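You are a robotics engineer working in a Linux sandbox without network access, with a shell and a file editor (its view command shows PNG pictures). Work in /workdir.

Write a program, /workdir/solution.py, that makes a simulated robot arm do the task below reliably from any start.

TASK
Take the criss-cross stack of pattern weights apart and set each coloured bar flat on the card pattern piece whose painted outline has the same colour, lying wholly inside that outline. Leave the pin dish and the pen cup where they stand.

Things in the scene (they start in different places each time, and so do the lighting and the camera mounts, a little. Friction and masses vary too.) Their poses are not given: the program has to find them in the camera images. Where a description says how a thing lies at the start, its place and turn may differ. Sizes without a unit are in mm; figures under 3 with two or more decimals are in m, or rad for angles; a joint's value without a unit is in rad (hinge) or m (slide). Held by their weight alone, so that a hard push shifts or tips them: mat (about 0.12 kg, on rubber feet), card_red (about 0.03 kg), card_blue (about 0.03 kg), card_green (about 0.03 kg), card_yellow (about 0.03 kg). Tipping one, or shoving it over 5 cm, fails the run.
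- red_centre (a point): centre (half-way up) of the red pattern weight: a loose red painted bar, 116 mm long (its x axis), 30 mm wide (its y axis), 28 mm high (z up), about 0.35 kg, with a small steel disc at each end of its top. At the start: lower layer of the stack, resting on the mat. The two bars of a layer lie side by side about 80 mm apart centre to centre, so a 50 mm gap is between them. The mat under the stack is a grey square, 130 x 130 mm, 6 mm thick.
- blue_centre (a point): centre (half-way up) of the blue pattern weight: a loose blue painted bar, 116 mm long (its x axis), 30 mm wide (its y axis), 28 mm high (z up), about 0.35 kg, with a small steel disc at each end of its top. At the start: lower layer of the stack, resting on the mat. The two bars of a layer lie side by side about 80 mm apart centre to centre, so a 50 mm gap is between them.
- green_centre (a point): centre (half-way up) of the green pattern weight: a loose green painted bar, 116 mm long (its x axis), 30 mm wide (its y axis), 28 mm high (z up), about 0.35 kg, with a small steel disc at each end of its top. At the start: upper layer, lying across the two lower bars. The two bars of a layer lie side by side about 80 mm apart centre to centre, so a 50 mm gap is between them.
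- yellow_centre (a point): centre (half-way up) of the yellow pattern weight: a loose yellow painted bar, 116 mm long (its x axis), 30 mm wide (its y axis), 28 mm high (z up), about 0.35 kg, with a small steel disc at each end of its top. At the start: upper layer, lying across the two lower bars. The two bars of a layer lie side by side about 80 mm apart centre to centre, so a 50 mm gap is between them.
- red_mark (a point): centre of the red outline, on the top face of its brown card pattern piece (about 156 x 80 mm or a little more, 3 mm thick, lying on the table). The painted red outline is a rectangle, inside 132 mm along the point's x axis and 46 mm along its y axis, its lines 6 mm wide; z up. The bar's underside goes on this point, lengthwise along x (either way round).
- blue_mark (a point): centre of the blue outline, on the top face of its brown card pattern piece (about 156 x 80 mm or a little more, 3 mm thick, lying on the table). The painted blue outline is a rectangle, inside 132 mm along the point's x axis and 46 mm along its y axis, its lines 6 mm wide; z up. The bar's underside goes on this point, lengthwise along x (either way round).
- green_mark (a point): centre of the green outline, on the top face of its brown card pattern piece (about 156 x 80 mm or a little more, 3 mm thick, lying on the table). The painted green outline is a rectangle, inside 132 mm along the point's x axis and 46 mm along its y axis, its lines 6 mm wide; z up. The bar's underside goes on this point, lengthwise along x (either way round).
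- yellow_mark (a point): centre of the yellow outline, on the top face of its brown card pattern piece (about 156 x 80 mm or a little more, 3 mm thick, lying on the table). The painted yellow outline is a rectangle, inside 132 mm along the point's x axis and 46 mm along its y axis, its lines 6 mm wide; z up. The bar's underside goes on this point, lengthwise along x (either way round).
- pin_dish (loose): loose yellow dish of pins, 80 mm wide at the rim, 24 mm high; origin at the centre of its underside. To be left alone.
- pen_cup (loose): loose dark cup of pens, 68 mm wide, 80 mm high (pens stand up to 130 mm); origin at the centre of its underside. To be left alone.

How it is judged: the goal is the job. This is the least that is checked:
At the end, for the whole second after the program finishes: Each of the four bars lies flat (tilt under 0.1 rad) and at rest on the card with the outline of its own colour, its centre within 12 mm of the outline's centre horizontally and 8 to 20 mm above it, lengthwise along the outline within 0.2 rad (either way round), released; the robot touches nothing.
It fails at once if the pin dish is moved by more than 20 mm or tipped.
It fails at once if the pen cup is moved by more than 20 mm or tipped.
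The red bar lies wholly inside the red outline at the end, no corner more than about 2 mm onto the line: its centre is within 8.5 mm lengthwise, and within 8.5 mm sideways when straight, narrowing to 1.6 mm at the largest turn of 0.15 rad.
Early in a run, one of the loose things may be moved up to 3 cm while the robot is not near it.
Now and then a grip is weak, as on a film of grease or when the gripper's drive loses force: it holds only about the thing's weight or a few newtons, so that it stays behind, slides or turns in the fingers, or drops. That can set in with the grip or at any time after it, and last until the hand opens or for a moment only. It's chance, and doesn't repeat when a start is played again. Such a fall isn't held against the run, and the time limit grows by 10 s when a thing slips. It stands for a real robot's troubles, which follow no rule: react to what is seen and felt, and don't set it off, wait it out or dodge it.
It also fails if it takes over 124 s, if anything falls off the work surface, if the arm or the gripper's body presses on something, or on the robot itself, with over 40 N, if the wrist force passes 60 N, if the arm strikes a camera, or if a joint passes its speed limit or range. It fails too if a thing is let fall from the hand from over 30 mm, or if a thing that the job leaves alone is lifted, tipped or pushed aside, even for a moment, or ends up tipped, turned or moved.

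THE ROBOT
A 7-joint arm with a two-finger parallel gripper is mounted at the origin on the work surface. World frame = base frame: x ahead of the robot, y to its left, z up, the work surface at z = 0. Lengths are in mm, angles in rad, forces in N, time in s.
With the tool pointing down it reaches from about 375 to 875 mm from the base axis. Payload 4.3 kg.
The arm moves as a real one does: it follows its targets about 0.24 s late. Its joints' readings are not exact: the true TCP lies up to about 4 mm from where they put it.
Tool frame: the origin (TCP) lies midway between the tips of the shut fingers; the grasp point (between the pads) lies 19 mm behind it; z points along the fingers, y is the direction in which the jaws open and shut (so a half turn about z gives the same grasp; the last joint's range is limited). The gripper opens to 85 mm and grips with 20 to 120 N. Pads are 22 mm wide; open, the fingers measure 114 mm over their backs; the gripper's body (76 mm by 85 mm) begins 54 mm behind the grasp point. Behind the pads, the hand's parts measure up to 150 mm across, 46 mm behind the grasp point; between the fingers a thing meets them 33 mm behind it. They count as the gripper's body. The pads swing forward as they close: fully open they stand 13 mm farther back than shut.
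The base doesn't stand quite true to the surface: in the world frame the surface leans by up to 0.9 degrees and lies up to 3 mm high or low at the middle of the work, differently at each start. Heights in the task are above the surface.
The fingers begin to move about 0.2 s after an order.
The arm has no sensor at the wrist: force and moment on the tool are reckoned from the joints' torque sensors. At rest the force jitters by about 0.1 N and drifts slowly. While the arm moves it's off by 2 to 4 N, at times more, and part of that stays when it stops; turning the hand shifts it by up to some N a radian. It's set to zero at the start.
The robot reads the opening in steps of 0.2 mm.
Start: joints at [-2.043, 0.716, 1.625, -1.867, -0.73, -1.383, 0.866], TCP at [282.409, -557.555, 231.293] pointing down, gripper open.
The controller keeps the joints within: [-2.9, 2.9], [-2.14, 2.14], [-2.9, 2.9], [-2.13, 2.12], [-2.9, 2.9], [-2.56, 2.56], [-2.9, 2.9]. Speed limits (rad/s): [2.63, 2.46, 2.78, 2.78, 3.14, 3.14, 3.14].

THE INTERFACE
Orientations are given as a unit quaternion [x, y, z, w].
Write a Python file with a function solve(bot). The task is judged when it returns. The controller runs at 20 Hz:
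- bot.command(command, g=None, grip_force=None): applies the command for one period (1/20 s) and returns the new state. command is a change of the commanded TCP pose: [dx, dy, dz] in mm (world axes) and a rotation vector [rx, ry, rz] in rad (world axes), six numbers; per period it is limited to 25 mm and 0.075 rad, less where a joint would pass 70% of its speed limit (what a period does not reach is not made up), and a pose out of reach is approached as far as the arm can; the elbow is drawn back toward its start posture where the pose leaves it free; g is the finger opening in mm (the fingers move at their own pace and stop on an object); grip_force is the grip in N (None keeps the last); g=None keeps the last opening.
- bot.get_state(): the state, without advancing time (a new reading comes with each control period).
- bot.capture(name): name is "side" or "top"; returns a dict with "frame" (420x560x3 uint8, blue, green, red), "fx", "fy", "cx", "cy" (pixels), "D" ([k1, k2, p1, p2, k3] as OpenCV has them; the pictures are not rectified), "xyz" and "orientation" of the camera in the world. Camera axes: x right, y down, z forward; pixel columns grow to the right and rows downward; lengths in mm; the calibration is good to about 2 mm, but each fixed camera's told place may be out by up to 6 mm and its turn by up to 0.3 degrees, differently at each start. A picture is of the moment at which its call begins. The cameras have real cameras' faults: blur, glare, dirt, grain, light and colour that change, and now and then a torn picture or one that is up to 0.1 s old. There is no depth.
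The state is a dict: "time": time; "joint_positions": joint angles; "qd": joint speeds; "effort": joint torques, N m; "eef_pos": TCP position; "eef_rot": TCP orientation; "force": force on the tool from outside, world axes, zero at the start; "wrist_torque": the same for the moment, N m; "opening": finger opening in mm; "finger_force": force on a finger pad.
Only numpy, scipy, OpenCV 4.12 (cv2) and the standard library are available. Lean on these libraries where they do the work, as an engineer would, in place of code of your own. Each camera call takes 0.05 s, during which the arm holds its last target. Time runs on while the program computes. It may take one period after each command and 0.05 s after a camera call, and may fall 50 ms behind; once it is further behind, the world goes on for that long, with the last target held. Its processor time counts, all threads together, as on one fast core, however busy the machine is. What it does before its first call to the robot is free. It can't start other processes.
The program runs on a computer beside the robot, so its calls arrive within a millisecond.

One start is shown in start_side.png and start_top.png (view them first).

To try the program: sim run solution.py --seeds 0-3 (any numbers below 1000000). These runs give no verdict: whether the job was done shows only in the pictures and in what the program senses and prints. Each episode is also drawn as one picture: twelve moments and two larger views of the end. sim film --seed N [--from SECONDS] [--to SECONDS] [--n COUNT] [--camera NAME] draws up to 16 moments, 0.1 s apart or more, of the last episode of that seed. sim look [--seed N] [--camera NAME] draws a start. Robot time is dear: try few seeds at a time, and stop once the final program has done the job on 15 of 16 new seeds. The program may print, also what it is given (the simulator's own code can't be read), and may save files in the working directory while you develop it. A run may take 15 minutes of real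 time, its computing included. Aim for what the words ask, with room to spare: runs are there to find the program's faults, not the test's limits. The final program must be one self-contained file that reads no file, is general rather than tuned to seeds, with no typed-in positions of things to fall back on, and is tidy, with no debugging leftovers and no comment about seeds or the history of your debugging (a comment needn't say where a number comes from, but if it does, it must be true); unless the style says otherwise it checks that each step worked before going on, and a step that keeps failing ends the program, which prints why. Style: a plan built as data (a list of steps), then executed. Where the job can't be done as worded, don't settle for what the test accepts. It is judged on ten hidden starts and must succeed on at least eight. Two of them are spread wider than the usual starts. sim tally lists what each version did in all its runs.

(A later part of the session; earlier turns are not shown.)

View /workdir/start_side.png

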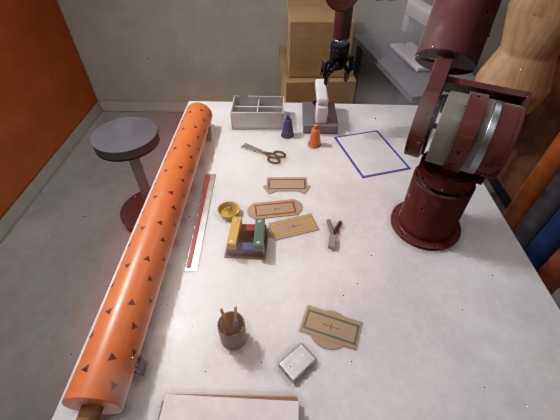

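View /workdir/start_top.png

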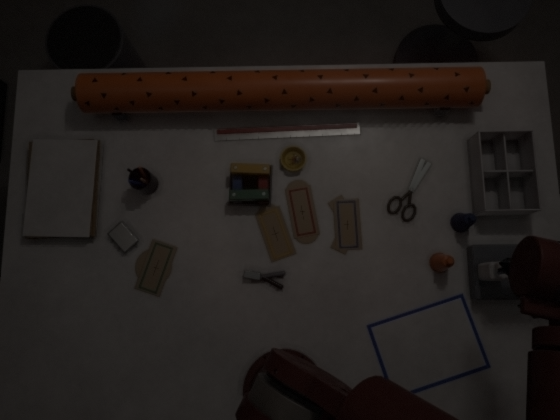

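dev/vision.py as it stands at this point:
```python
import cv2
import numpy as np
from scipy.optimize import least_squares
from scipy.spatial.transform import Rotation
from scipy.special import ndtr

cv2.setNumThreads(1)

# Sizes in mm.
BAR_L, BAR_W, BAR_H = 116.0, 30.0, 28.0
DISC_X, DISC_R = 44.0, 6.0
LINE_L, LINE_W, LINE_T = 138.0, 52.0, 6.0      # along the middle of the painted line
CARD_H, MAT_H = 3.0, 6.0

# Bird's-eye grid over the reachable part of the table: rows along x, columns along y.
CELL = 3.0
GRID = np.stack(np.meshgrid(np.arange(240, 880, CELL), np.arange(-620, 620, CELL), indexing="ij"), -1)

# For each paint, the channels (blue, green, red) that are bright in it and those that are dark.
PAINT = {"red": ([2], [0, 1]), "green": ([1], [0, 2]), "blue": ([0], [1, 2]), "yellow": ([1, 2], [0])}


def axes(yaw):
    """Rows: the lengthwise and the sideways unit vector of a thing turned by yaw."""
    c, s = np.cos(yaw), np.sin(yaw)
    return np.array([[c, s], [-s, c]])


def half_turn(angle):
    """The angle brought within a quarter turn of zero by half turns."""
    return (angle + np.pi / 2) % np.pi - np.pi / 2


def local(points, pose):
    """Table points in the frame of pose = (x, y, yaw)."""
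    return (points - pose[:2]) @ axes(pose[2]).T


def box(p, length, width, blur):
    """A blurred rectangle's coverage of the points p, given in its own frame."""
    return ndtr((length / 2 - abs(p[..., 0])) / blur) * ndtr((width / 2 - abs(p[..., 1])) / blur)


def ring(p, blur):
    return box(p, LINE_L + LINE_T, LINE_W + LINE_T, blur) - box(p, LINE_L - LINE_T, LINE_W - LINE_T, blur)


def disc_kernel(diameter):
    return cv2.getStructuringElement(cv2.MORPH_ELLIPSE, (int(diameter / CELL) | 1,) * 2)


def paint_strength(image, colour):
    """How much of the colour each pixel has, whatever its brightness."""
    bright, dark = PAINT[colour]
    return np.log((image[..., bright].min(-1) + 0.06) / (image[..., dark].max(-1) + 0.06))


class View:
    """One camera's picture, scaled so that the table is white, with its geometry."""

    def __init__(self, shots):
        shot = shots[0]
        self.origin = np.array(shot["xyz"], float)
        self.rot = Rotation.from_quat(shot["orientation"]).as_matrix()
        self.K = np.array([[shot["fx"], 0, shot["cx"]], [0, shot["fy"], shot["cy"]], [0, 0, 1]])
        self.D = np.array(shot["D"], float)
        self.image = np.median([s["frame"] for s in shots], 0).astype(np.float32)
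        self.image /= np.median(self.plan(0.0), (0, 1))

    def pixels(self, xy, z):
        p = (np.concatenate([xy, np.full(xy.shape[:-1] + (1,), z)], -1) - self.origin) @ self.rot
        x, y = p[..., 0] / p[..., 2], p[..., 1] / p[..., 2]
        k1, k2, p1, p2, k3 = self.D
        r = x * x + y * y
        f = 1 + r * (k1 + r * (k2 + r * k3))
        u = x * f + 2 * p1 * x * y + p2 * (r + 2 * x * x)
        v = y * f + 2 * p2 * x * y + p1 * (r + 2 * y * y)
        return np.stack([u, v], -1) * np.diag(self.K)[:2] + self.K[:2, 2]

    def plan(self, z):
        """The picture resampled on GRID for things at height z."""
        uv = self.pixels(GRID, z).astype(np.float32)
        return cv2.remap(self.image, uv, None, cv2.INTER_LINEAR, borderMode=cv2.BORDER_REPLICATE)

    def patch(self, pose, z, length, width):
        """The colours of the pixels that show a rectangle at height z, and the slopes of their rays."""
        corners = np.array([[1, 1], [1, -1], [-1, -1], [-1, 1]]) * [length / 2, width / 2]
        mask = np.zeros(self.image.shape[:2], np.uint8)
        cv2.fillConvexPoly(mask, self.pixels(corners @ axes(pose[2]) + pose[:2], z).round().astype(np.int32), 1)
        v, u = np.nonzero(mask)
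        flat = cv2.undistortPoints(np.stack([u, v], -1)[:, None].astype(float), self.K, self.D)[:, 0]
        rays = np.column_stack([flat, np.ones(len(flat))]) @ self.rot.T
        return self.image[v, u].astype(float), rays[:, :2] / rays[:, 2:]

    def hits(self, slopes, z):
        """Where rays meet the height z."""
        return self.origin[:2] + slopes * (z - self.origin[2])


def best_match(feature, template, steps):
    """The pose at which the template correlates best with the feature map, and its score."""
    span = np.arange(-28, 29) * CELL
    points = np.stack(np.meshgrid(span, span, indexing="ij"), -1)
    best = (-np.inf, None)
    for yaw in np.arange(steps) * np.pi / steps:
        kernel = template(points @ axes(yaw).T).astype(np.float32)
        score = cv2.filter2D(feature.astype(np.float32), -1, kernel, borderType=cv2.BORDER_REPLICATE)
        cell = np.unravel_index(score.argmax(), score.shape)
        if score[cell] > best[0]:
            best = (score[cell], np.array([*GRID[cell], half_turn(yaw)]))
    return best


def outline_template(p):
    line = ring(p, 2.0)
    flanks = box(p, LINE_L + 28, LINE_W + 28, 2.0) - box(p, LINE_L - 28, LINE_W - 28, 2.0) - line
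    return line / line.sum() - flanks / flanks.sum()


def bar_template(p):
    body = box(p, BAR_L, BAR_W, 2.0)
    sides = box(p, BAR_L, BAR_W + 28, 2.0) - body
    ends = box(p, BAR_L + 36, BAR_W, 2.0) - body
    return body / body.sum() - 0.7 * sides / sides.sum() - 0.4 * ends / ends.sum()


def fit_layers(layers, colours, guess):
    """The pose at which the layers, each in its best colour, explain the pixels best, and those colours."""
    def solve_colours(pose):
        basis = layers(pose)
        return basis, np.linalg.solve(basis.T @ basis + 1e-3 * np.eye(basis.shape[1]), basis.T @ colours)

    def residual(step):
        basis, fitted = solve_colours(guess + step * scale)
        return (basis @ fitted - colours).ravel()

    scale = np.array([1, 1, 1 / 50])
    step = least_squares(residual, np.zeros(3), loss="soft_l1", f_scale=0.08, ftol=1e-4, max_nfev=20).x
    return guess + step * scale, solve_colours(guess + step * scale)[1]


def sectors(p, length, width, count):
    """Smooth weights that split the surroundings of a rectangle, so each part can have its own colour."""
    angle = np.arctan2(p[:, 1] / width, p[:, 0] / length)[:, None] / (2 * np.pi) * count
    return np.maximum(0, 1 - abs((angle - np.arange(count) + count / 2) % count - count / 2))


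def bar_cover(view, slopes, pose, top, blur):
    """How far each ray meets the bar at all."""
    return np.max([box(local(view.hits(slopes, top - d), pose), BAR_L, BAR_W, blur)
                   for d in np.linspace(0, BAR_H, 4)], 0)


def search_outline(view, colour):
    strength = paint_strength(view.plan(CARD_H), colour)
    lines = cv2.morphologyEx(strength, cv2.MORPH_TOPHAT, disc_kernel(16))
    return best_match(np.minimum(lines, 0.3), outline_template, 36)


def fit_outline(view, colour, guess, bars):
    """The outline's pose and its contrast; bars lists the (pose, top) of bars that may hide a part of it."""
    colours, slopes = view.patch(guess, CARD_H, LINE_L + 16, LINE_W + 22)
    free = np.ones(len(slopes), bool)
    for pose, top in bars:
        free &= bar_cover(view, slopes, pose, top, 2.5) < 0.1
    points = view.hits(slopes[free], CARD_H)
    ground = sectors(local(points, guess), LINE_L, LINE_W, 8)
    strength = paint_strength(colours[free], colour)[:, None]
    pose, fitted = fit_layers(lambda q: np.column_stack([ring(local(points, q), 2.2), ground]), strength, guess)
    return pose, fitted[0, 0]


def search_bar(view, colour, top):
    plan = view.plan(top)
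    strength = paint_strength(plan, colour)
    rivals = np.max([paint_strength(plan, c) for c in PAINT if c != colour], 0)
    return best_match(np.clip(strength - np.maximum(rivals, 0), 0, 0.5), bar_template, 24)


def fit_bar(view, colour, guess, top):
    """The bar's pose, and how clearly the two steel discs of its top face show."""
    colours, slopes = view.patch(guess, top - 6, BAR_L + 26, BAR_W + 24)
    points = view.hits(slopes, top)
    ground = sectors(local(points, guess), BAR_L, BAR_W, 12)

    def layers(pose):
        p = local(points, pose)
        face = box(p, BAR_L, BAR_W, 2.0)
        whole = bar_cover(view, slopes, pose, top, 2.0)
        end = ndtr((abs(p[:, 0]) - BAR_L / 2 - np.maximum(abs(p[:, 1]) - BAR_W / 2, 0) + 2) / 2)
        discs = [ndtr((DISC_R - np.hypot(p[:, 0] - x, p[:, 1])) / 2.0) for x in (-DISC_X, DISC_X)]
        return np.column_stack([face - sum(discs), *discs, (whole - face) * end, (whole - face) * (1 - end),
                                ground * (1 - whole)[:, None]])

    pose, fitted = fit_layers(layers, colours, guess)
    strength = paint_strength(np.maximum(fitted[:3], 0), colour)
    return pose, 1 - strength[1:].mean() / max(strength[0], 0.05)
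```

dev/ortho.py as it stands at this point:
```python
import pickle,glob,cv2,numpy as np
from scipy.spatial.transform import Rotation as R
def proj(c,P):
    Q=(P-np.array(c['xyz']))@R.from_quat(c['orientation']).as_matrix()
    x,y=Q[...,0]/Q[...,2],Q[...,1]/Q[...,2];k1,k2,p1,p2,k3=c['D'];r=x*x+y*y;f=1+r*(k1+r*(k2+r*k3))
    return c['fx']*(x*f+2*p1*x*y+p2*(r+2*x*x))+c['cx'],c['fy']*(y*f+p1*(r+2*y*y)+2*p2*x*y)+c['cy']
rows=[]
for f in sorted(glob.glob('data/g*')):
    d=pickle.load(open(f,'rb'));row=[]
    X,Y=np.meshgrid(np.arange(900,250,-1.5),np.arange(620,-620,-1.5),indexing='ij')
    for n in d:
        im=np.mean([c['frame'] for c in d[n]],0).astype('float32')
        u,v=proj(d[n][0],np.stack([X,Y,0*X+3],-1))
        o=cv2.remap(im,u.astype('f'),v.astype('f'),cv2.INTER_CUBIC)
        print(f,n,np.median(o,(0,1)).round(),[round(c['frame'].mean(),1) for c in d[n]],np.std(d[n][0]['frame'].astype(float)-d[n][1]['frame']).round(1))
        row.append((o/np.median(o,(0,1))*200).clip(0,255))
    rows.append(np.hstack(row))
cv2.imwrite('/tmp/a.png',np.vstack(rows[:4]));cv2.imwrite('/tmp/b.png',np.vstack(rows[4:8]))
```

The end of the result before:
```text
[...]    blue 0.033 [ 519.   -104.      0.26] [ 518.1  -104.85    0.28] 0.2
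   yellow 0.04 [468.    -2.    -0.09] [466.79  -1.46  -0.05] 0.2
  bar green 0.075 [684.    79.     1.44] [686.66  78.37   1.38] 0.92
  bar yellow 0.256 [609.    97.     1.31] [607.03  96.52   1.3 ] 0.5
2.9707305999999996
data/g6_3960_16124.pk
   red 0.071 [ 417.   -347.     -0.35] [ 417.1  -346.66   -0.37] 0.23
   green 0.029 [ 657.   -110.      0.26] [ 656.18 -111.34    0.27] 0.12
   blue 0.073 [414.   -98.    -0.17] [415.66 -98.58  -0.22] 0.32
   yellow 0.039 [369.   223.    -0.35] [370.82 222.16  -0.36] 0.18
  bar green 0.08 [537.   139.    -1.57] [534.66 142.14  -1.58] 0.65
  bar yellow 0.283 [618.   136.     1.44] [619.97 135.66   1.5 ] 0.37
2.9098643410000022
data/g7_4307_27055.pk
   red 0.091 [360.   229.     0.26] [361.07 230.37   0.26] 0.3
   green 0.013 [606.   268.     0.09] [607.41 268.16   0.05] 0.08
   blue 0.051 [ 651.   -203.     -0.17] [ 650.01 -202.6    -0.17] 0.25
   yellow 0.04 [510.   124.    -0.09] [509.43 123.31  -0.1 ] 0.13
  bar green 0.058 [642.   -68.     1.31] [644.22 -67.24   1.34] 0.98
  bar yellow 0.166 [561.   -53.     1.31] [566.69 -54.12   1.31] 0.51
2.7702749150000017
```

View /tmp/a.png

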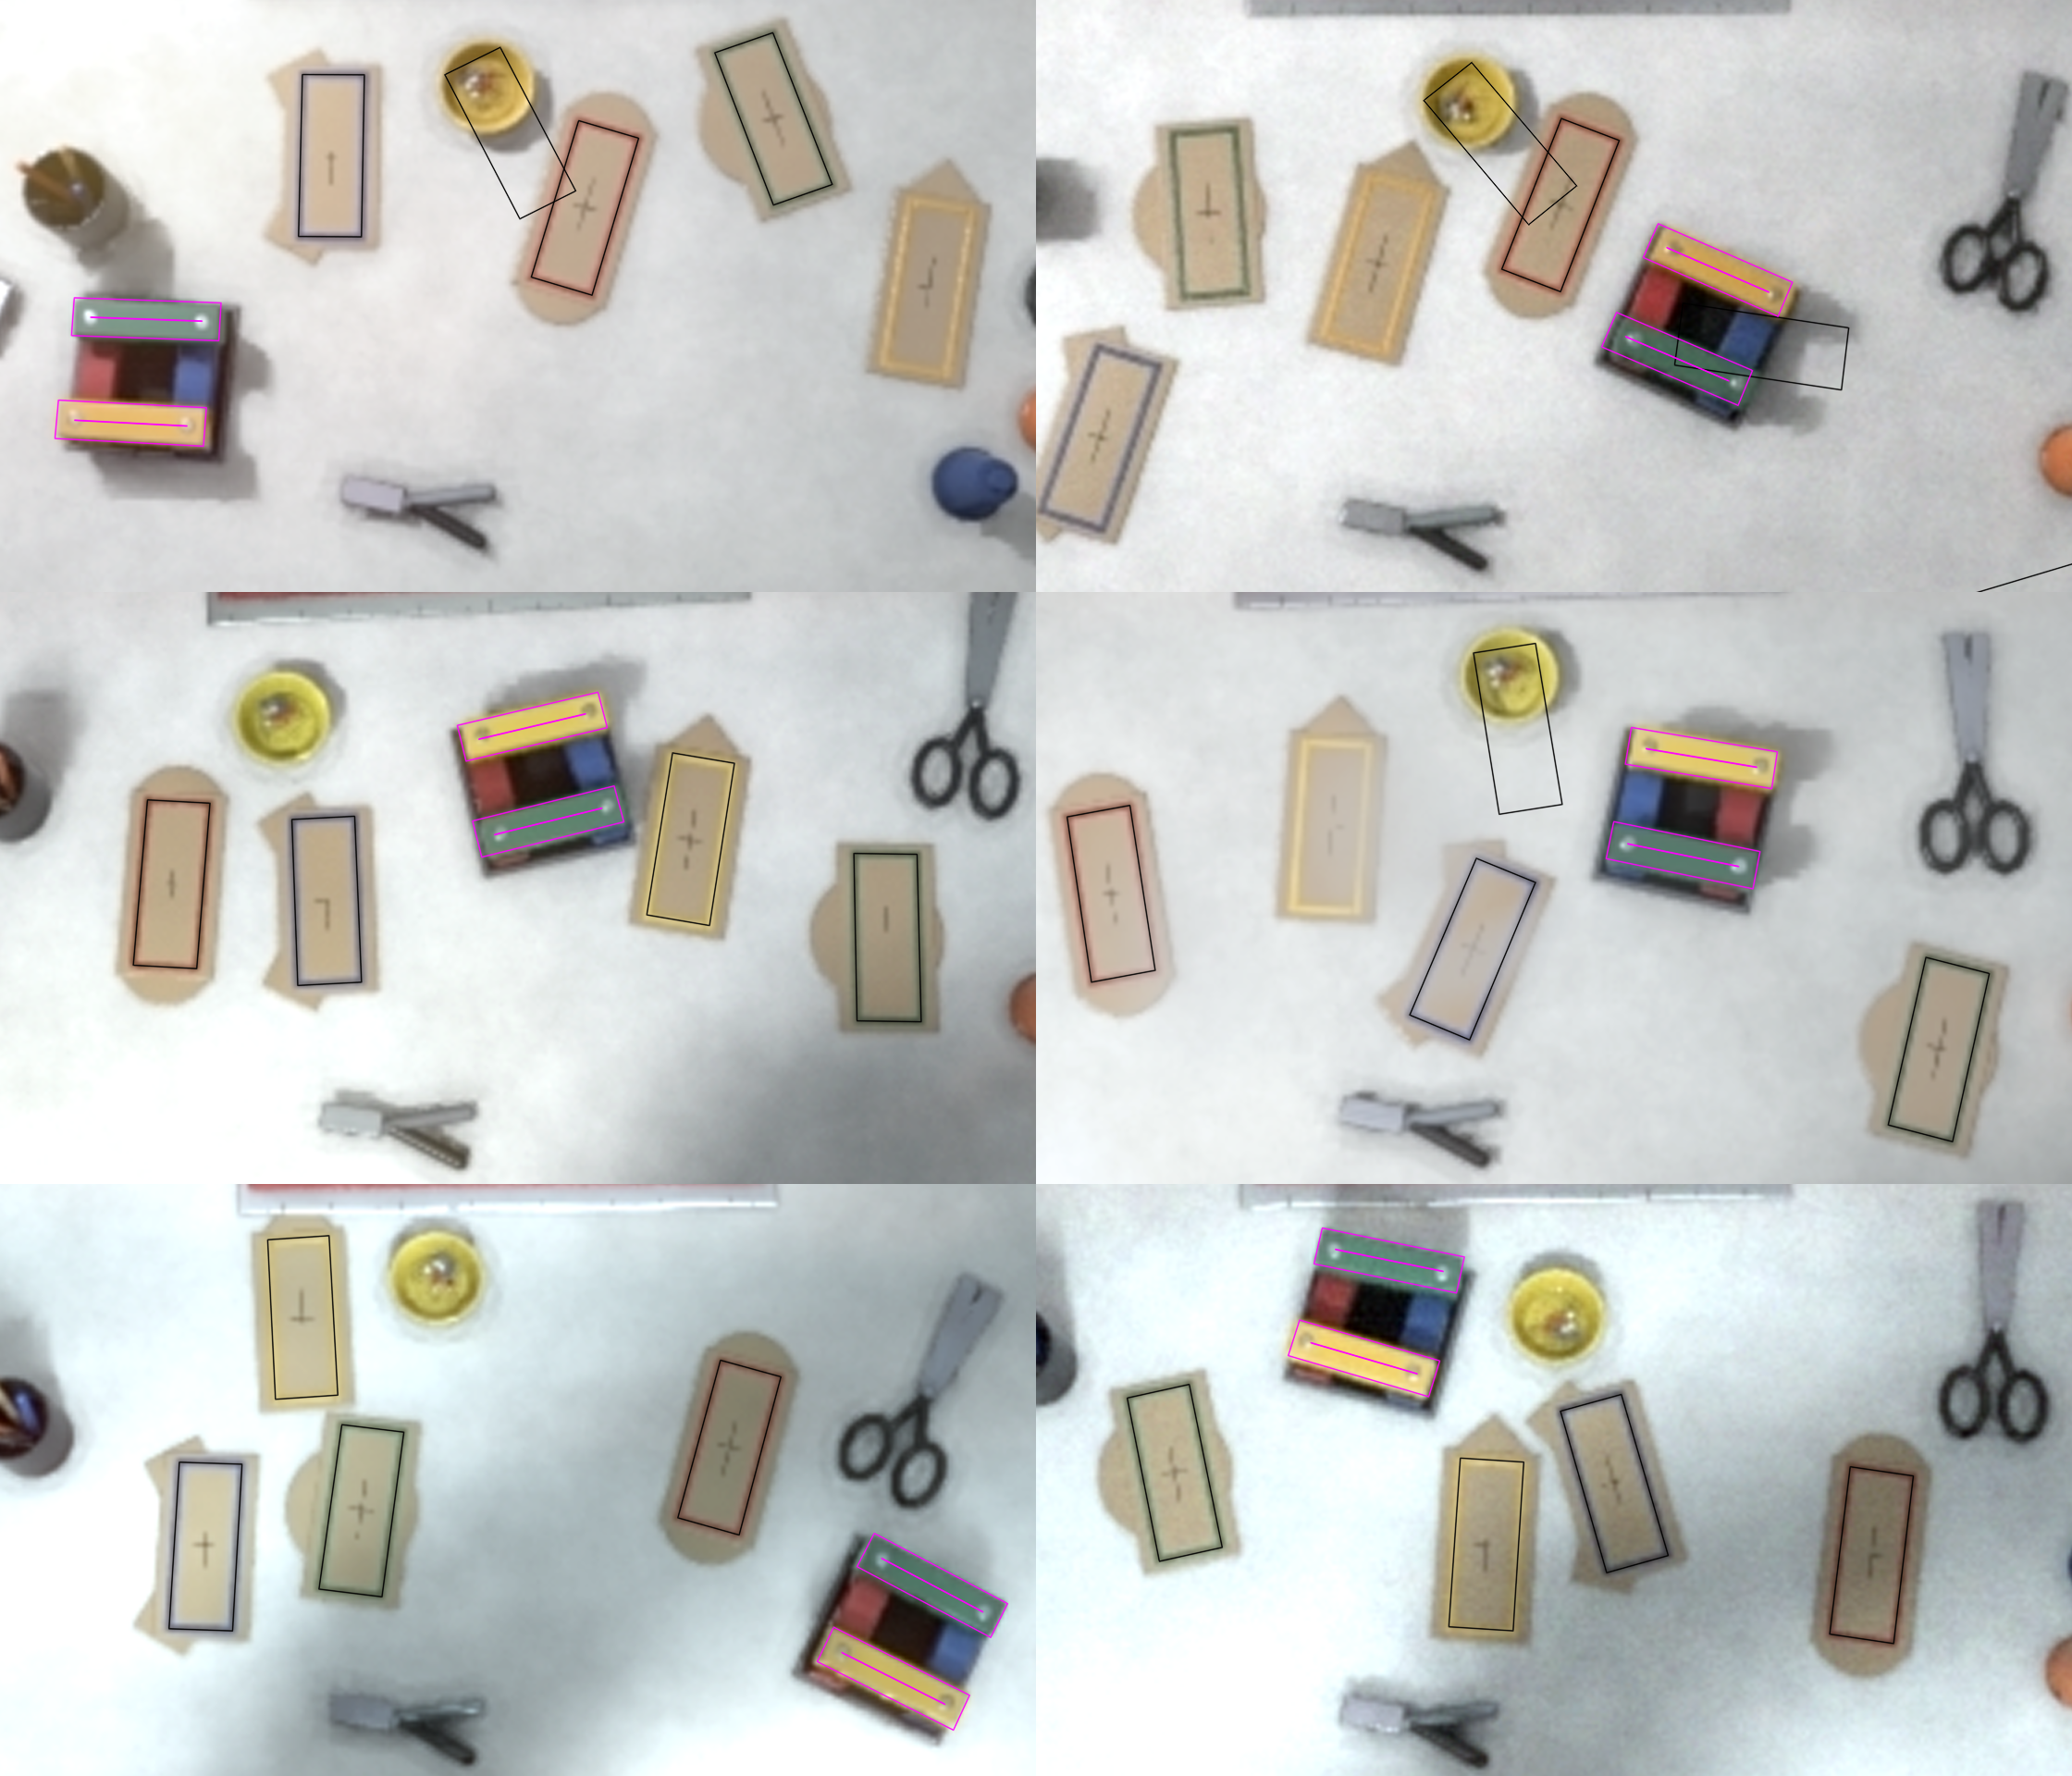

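```bash
cd /workdir; for s in $(seq 100 129); do sim look --seed $s --camera top >/dev/null; done; ls pics | wc -l
python3 - <<'E'
import re
s=open('dev/vision.py').read()
i=s.index('def best_match')
s=s[:i]+'''@lru_cache
def kernels(template, steps):
    """The template drawn at evenly spaced turns."""
    span = np.arange(-28, 29) * CELL
    points = np.stack(np.meshgrid(span, span, indexing="ij"), -1)
    yaws = half_turn(np.arange(steps) * np.pi / steps)
    return yaws, [template(points @ axes(yaw).T).astype(np.float32) for yaw in yaws]


def best_matches(feature, template, steps, count=1, near=None):
    """The (pose, score) of the template's best separate matches, anywhere or only about a point."""
    window = np.s_[:, :]
    if near is not None:
        i, j = np.clip((near[:2] - GRID[0, 0]) / CELL, 0, np.array(GRID.shape[:2]) - 1).astype(int)
        window = np.s_[max(i - 42, 0):i + 43, max(j - 42, 0):j + 43]
    feature, grid = feature[window].astype(np.float32), GRID[window]
    yaws, turned = kernels(template, steps)
    scores = np.array([cv2.filter2D(feature, -1, k, borderType=cv2.BORDER_CONSTANT) for k in turned])
    best = scores.max(0)
    if near is not None:
        best[np.linalg.norm(grid - near[:2], axis=-1) > 48] = -1
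    matches = []
    for _ in range(count):
        i, j = np.unravel_index(best.argmax(), best.shape)
        matches.append((np.array([*grid[i, j], yaws[scores[:, i, j].argmax()]]), best[i, j]))
        best[np.linalg.norm(grid - grid[i, j], axis=-1) < 70] = -1
    return matches


def outline_template(p):
    line = ring(p, 2.0)
    flanks = box(p, LINE_L + 28, LINE_W + 28, 2.0) - box(p, LINE_L - 28, LINE_W - 28, 2.0) - line
    return line / line.sum() - flanks / flanks.sum()


def bar_template(p):
    body = box(p, BAR_L, BAR_W, 2.0)
    sides = box(p, BAR_L, BAR_W + 28, 2.0) - body
    ends = box(p, BAR_L + 36, BAR_W, 2.0) - body
    return body / body.sum() - 0.7 * sides / sides.sum() - 0.4 * ends / ends.sum()


def fit_layers(layers, colours, guess):
    """The pose at which the layers, each in its best colour, explain the pixels best; those colours; the misfit.

    The cameras blur colour more than brightness, so the two are fitted with their own blur.
    """
    grey = colours @ [[0.114], [0.587], [0.299]]
    parts = ((grey, GREY_BLUR), (0.6 * (colours - grey), COLOUR_BLUR))

    def explain(step):
        for values, blur in parts:
            basis = layers(guess + step * scale, blur)
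            fitted = np.linalg.solve(basis.T @ basis + 1e-2 * np.eye(basis.shape[1]), basis.T @ values)
            yield fitted, (basis @ fitted - values).ravel()

    scale = np.array([1, 1, 1 / 50])
    result = least_squares(lambda step: np.concatenate([rest for _, rest in explain(step)]), np.zeros(3),
                           loss="soft_l1", f_scale=0.08, ftol=1e-3, max_nfev=12)
    (fitted_grey, _), (fitted_tint, _) = explain(result.x)
    return guess + result.x * scale, fitted_grey + fitted_tint / 0.6, result.cost / len(colours)


def sectors(p, length, width, count):
    """Smooth weights that split the surroundings of a rectangle, so each part can have its own colour."""
    angle = np.arctan2(p[:, 1] / width, p[:, 0] / length)[:, None] / (2 * np.pi) * count
    return np.maximum(0, 1 - abs((angle - np.arange(count) + count / 2) % count - count / 2))


def bar_cover(view, slopes, pose, top, blur):
    """How far each ray meets the bar at all."""
    return np.max([box(local(view.hits(slopes, top - d), pose), BAR_L, BAR_W, blur)
                   for d in np.linspace(0, BAR_H, 3)], 0)


def card_mask(plan):
    """Where the ground is the brown of the cards."""
    smooth = cv2.medianBlur(np.clip(plan * 160, 0, 255).astype(np.uint8), 7) + 4.0
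    yellowness, redness = np.log(smooth[..., 1] / smooth[..., 0]), np.log(smooth[..., 2] / smooth[..., 1])
    brown = (yellowness > 0.04) & (yellowness < 0.6) & (redness > 0.02) & (redness < 0.45) & (smooth[..., 2] > 50)
    brown = cv2.morphologyEx(brown.astype(np.uint8), cv2.MORPH_CLOSE, disc_kernel(15))
    return cv2.morphologyEx(brown, cv2.MORPH_OPEN, disc_kernel(40)) > 0


def line_map(view, bars):
    """The painted lines on the cards, whatever their colour, with the (pose, top) bars painted out."""
    plan = view.plan(CARD_H)
    if bars:
        slopes = (GRID - view.origin[:2]) / (CARD_H - view.origin[2])
        brown = np.median(plan[card_mask(plan)], 0)
        for pose, top in bars:
            near = np.linalg.norm(GRID - pose[:2], axis=-1) < 100
            cover = bar_cover(view, slopes[near], pose, top, 2.5)[:, None]
            plan[near] = np.where(cover > 0.15, brown, plan[near])
    logs = np.log(plan + 0.06)
    dark = cv2.morphologyEx(logs[..., 1], cv2.MORPH_BLACKHAT, disc_kernel(16))
    yellow = cv2.morphologyEx(logs[..., 1] + logs[..., 2] - 1.5 * logs[..., 0], cv2.MORPH_TOPHAT, disc_kernel(16))
    return np.minimum(np.maximum(dark, yellow), 0.25) * card_mask(plan)


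def fit_outline(view, guess, bars):
    """The outline's pose, and the log of its colour over the card's; the (pose, top) bars may hide a part."""
    colours, slopes = view.patch(guess, CARD_H, LINE_L + 16, LINE_W + 20)
    free = np.ones(len(slopes), bool)
    for pose, top in bars:
        free &= bar_cover(view, slopes, pose, top, 2.5) < 0.1
    points = view.hits(slopes[free], CARD_H)
    ground = sectors(local(points, guess), LINE_L, LINE_W, 6)
    pose, fitted, cost = fit_layers(lambda q, blur: np.column_stack([ring(local(points, q), blur), ground]),
                                 colours[free], guess)
    return pose, fitted[0] / np.median(colours[free], 0), cost


def search_bar(view, colour, top, near=None):
    plan = view.plan(top)
    strength = paint_strength(plan, colour)
    rivals = np.max([paint_strength(plan, c) for c in PAINT if c != colour], 0)
    return best_matches(np.clip(strength - np.maximum(rivals, 0), 0, BAR_STRENGTH[colour]) / BAR_STRENGTH[colour], bar_template, 24, near=near)[0]


def fit_bar(view, colour, guess, top):
    """The bar's pose, and how clearly the two steel discs of its top face show."""
    colours, slopes = view.patch(guess, top - 6, BAR_L + 26, BAR_W + 24)
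    points = view.hits(slopes, top)
    ground = sectors(local(points, guess), BAR_L, BAR_W, 12)

    def layers(pose, blur):
        p = local(points, pose)
        face = box(p, BAR_L, BAR_W, blur)
        whole = bar_cover(view, slopes, pose, top, blur)
        end = ndtr((abs(p[:, 0]) - BAR_L / 2 - np.maximum(abs(p[:, 1]) - BAR_W / 2, 0) + 2) / 2)
        discs = [ndtr((DISC_R - np.hypot(p[:, 0] - x, p[:, 1])) / blur) for x in (-DISC_X, DISC_X)]
        return np.column_stack([face - sum(discs), *discs, (whole - face) * end, (whole - face) * (1 - end),
                                ground * (1 - whole)[:, None]])

    pose, fitted, cost = fit_layers(layers, colours, guess)
    strength = paint_strength(np.maximum(fitted[:3], 0), colour)
    return pose, 1 - strength[1:].mean() / max(strength[0], 0.05), cost
'''
s='from functools import lru_cache\n'+s.replace('CARD_H, MAT_H = 3.0, 6.0','CARD_H, MAT_H = 3.0, 6.0\nGREY_BLUR, COLOUR_BLUR = 1.8, 3.5\nBAR_STRENGTH={"red":.5,"green":.2,"blue":.3,"yellow":.4}')
open('dev/vision.py','w').write(s)
E
cat > dev/tv2.py <<'E'
import sys,pickle,glob,time
sys.path.insert(0,'dev')
from vision import *
import vision
np.set_printoptions(precision=2,suppress=True)
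V=[View(pickle.load(open(f,'rb'))['top'][:3]) for f in sorted(glob.glob('data/g*'))]
B=[(v,c,fit_bar(v,c,search_bar(v,c,62)[0],62)[0]) for v in V for c in ('green','yellow')]
def cost(): return np.mean([fit_bar(v,c,p,62)[2] for v,c,p in B])*1e4
for name,vals in [('DISC_X',[39,40,41,42,43,44]),('DISC_R',[3,4,5,6,7]),('GREY_BLUR',[1.2,1.5,1.8,2.2]),('COLOUR_BLUR',[2.5,3,3.5,4.2,5]),('BAR_L',[113,116,119]),('BAR_W',[28,30,32])]:
    r=[];o=getattr(vision,name)
    for x in vals: setattr(vision,name,x);r.append(cost())
    print(name,vals,np.array(r));setattr(vision,name,vals[np.argmin(r)] if name[:3]!='BAR' else o)
for v in V:
    t=time.process_time();M=best_matches(line_map(v,[]),outline_template,36,5);t1=time.process_time()
    for g,s in M: print(round(s,3),*fit_outline(v,g,[])[:2])
    print(t1-t,time.process_time()-t1)
E
OMP_NUM_THREADS=1 python3 dev/tv2.py
```

```text
42
DISC_X [39, 40, 41, 42, 43, 44] [31.64 31.41 31.18 30.92 30.7  30.58]
DISC_R [3, 4, 5, 6, 7] [31.16 30.84 30.63 30.58 30.67]
GREY_BLUR [1.2, 1.5, 1.8, 2.2] [31.55 30.95 30.58 30.36]
COLOUR_BLUR [2.5, 3, 3.5, 4.2, 5] [31.03 30.67 30.36 30.05 29.86]
BAR_L [113, 116, 119] [28.38 29.86 30.4 ]
BAR_W [28, 30, 32] [29.33 29.86 29.19]
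0.153 [571.27 -81.87  -0.27] [-0.46 -0.49 -0.11]
0.119 [ 650.08 -237.44    0.36] [-0.29 -0.28 -0.49]
0.113 [610.67 129.16   0.01] [-0.   -0.36 -0.43]
0.058 [637.36 -99.81  -0.27] [-0.07 -0.13 -0.07]
0.056 [ 511.54 -362.69   -0.17] [-0.21  0.12  0.24]
0.4275295320000012 0.18488726900000074
0.159 [598.4  -57.39  -0.35] [-0.57 -0.56 -0.12]
0.138 [398.22 314.32  -0.28] [-0.11 -0.42 -0.51]
0.129 [586.4  234.17   0.11] [-0.36 -0.33 -0.51]
0.063 [662.56 -80.53  -0.34] [-0.04 -0.12 -0.08]
0.06 [546.34  94.59  -0.25] [-0.28  0.06  0.18]
0.35585265899999996 0.16424312000000185
0.165 [522.13 247.26  -0.07] [-0.56 -0.54 -0.24]
0.131 [506.04 120.23   0.03] [ 0.04 -0.39 -0.51]
0.078 [ 465.53 -338.45   -0.03] [-0.43 -0.35 -0.53]
0.064 [ 548.59 -179.83   -0.19] [-0.26  0.23  0.26]
0.061 [593.74 241.17  -0.09] [-0.06 -0.12 -0.09]
0.36040632999999644 0.18177923600000412
0.138 [515.76 306.56   0.18] [-0.38 -0.4  -0.13]
0.088 [ 384.53 -358.89   -0.26] [-0.43 -0.36 -0.51]
0.059 [583.77 318.89   0.17] [-0.02 -0.09 -0.07]
0.047 [ 327.07 -343.74   -0.26] [-0.1  -0.12 -0.19]
0.046 [448.59 294.69   0.18] [-0.04 -0.08 -0.05]
0.3445512939999986 0.18140839600000191
0.1 [ 547.32 -208.71   -0.27] [-0.47 -0.49 -0.04]
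0.07 [651.93 147.75   0.08] [-0.29  0.06  0.13]
0.063 [ 611.89 -226.7    -0.28] [-0.04 -0.12 -0.04]
0.052 [ 360.   -338.84    1.1 ] [ 0.47 -0.49 -0.55]
0.033 [670.71  80.04  -1.24] [-0.32 -0.11 -0.05]
0.35675582199999667 0.1649882040000037
0.149 [ 462.34 -314.61   -0.13] [-0.55 -0.56 -0.15]
0.067 [464.71  -0.81  -0.05] [-0.29  0.14  0.24]
0.056 [ 530.47 -325.46   -0.18] [ 0.02 -0.08 -0.04]
0.052 [ 397.76 -303.64   -0.18] [-0.08 -0.13 -0.09]
0.037 [523.03 254.73   0.23] [-0.56 -0.4  -0.52]
0.3569027170000041 0.24120319999999396
0.162 [ 417.18 -346.81   -0.37] [-0.49 -0.54 -0.23]
0.107 [415.68 -98.82  -0.22] [ 0.06 -0.4  -0.53]
0.103 [ 656.43 -111.77    0.27] [-0.24 -0.24 -0.47]
0.064 [369.97 223.35  -0.36] [-0.2   0.19  0.22]
0.062 [ 480.75 -374.23   -0.43] [-0.22 -0.27 -0.21]
0.36514024699999936 0.16771089500000613
0.16 [360.82 230.34   0.26] [-0.51 -0.52 -0.09]
0.129 [606.58 268.15   0.04] [-0.33 -0.31 -0.47]
0.128 [ 649.45 -202.9    -0.18] [-0.   -0.39 -0.52]
0.068 [ 363.84 -369.75    0.39] [-0.31  0.09  0.18]
0.059 [293.47 212.25   0.27] [-0.06 -0.11 -0.04]
0.3934239670000039 0.25247577599999715
```

```bash
cd /workdir; python3 - <<'E'
s=open('dev/vision.py').read()
s=s.replace('''        self.image /= np.median(self.plan(0.0), (0, 1))
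''','''        self.image /= np.median(self.plan(0.0)[::3, ::3], (0, 1))
        self.image /= self.lighting()

    def lighting(self):
        """The bare table's colour at each pixel, smoothed across the things that lie on it."""
        small = cv2.resize(self.image, None, fx=0.25, fy=0.25, interpolation=cv2.INTER_AREA) + 1e-3
        light = np.ones_like(small)
        for reach, tint, dim in ((10, 0.18, 0.5), (7, 0.1, 0.7), (5, 0.07, 0.8)):
            ratio = np.log(small / light)
            bare = ((np.ptp(ratio, axis=-1) < tint) & (ratio[..., 1] > np.log(dim))).astype(np.float32)
            weight = cv2.GaussianBlur(bare, (0, 0), reach)[..., None]
            light = (cv2.GaussianBlur(small * bare[..., None], (0, 0), reach) + 0.01 * light) / (weight + 0.01)
        return cv2.resize(light, self.image.shape[1::-1])
''')
s=s.replace('''        best[np.linalg.norm(grid - grid[i, j], axis=-1) < 70] = -1''','''        best[(abs(local(grid, matches[-1][0])) < [130, 68]).all(-1)] = -1''')
s=s.replace('1.8, 3.5','2.0, 4.2')
open('dev/vision.py','w').write(s)
E
cat > dev/load.py <<'E'
import pickle,glob,cv2
def sets():
    S=[pickle.load(open(f,'rb'))['top'][:3] for f in sorted(glob.glob('data/g*'))]
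    nom=dict(S[4][0])
    for f in ['start_top.png']+[f'pics/look_{i}.png' for i in list(range(1,13,2))+list(range(13,43))]:
        S.append([dict(nom,frame=cv2.imread(f))])
    return S
E
cat > dev/tv3.py <<'E'
import sys,pickle,glob,time
sys.path.insert(0,'dev')
from vision import *
from load import sets
np.set_printoptions(precision=2,suppress=True)
outs=[]
for n,s in enumerate(sets()):
    v=View(s);lm=line_map(v,[]);M=best_matches(lm,outline_template,36,5)
    im=(v.plan(3)*200).clip(0,255).astype('uint8');m=card_mask(v.plan(3)).astype('uint8')
    cv2.drawContours(im,cv2.findContours(m,cv2.RETR_LIST,cv2.CHAIN_APPROX_NONE)[0],-1,(255,0,255))
    for g,sc in M[:4]: cv2.circle(im,tuple(((g[:2]-GRID[0,0])/CELL).astype(int)[::-1].tolist()),3,(0,0,0),-1)
    bs=[]
    for c in ('green','yellow'):
        g,sc=search_bar(v,c,62);p,d,_=fit_bar(v,c,g,62);bs+=[sc,d];cv2.circle(im,tuple(((p[:2]-GRID[0,0])/CELL).astype(int)[::-1].tolist()),3,(255,255,255),-1)
    print(n,np.array([m[1] for m in M])*10,np.array(bs))
    im=im[::-1,::-1].copy();cv2.putText(im,str(n),(5,40),0,.7,(0,0,0),2);outs.append(im)
cv2.imwrite('/tmp/a.png',np.vstack([np.hstack(outs[i:i+5]) for i in range(0,45,5)]))
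E
OMP_NUM_THREADS=1 python3 dev/tv3.py
```

View /tmp/a.png

```text
0 [1.53 1.19 1.09 0.57 0.39] [0.28 1.31 0.39 0.83]
1 [1.59 1.37 1.28 0.59 0.28] [0.48 0.89 0.54 0.67]
2 [1.64 1.27 1.27 0.62 0.26] [0.52 0.79 0.66 0.57]
3 [1.45 1.36 0.34 0.26 0.26] [0.3  1.25 0.59 0.69]
4 [1.59 1.26 0.79 0.68 0.56] [0.43 1.11 0.56 0.73]
5 [1.48 1.4  1.18 0.67 0.24] [0.41 0.97 0.55 0.71]
6 [1.62 1.02 0.95 0.63 0.31] [0.38 1.   0.64 0.61]
7 [1.6  1.28 1.25 0.68 0.4 ] [0.29 1.06 0.42 0.72]
8 [1.68 1.42 1.27 0.78 0.33] [0.65 0.85 0.64 0.77]
9 [1.51 1.42 1.38 0.66 0.25] [0.52 0.78 0.66 0.58]
10 [1.63 1.32 1.31 0.6  0.27] [0.49 0.83 0.54 0.67]
11 [1.56 1.19 1.1  0.53 0.4 ] [0.28 1.34 0.38 0.83]
12 [1.59 1.27 0.78 0.67 0.56] [0.44 1.1  0.56 0.74]
13 [1.59 1.17 0.94 0.54 0.33] [0.38 1.06 0.63 0.6 ]
14 [1.42 1.37 1.22 0.6  0.39] [0.41 0.91 0.54 0.65]
15 [1.64 1.1  0.82 0.68 0.5 ] [0.42 1.   0.52 0.71]
16 [1.46 1.07 1.02 0.48 0.32] [0.28 0.5  0.53 0.69]
17 [1.54 1.1  0.96 0.56 0.42] [0.41 0.88 0.44 0.67]
18 [1.58 1.03 0.95 0.56 0.4 ] [0.39 0.46 0.47 0.72]
19 [1.54 1.34 1.26 0.58 0.56] [0.52 0.88 0.67 0.61]
20 [1.51 1.23 1.18 0.47 0.3 ] [0.3  0.76 0.44 0.59]
21 [1.61 1.39 1.23 0.52 0.25] [0.33 1.51 0.53 0.8 ]
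22 [1.53 1.19 1.18 0.69 0.39] [0.36 1.15 0.42 0.72]
23 [1.28 1.17 0.48 0.27 0.26] [0.19 1.59 0.42 0.75]
24 [1.6  1.34 0.76 0.54 0.34] [0.42 0.88 0.59 0.7 ]
25 [1.42 0.97 0.94 0.54 0.48] [0.38 0.68 0.47 0.49]
26 [1.49 1.45 1.36 0.43 0.25] [0.65 1.06 0.6  0.65]
27 [1.62 1.15 1.12 0.48 0.34] [0.57 0.81 0.62 0.64]
28 [1.64 1.35 1.19 0.54 0.25] [0.35 1.06 0.56 0.65]
29 [1.56 1.43 1.09 0.84 0.39] [0.66 0.95 0.61 0.77]
30 [0.95 0.64 0.28 0.22 0.21] [0.1  1.56 0.38 0.7 ]
31 [1.34 0.98 0.6  0.28 0.25] [0.15 1.08 0.31 1.56]
32 [1.54 1.42 1.05 0.43 0.43] [0.64 0.91 0.59 0.72]
33 [1.3  1.24 1.06 0.43 0.32] [0.32 0.99 0.63 0.6 ]
34 [1.54 1.2  1.14 0.58 0.44] [0.35 1.08 0.52 0.79]
35 [1.51 1.28 1.15 0.44 0.36] [0.38 1.13 0.46 0.71]
36 [1.58 1.49 1.39 0.64 0.24] [0.53 0.69 0.63 0.69]
37 [1.25 1.16 0.92 0.55 0.41] [0.27 1.01 0.52 0.7 ]
38 [1.41 1.23 1.02 0.28 0.26] [0.35 0.99 0.52 0.67]
39 [1.51 1.11 0.63 0.49 0.29] [0.46 0.86 0.55 0.62]
40 [0.91 0.91 0.8  0.47 0.29] [0.07 1.83 0.34 1.6 ]
41 [1.5  1.45 0.98 0.56 0.41] [0.35 0.97 0.5  0.76]
42 [1.52 1.32 1.27 0.41 0.39] [0.3  1.   0.22 0.8 ]
43 [1.47 1.32 1.2  0.54 0.47] [0.3  1.07 0.54 0.67]
44 [1.59 1.42 1.2  0.62 0.27] [0.35 1.17 0.5  0.8 ]
```

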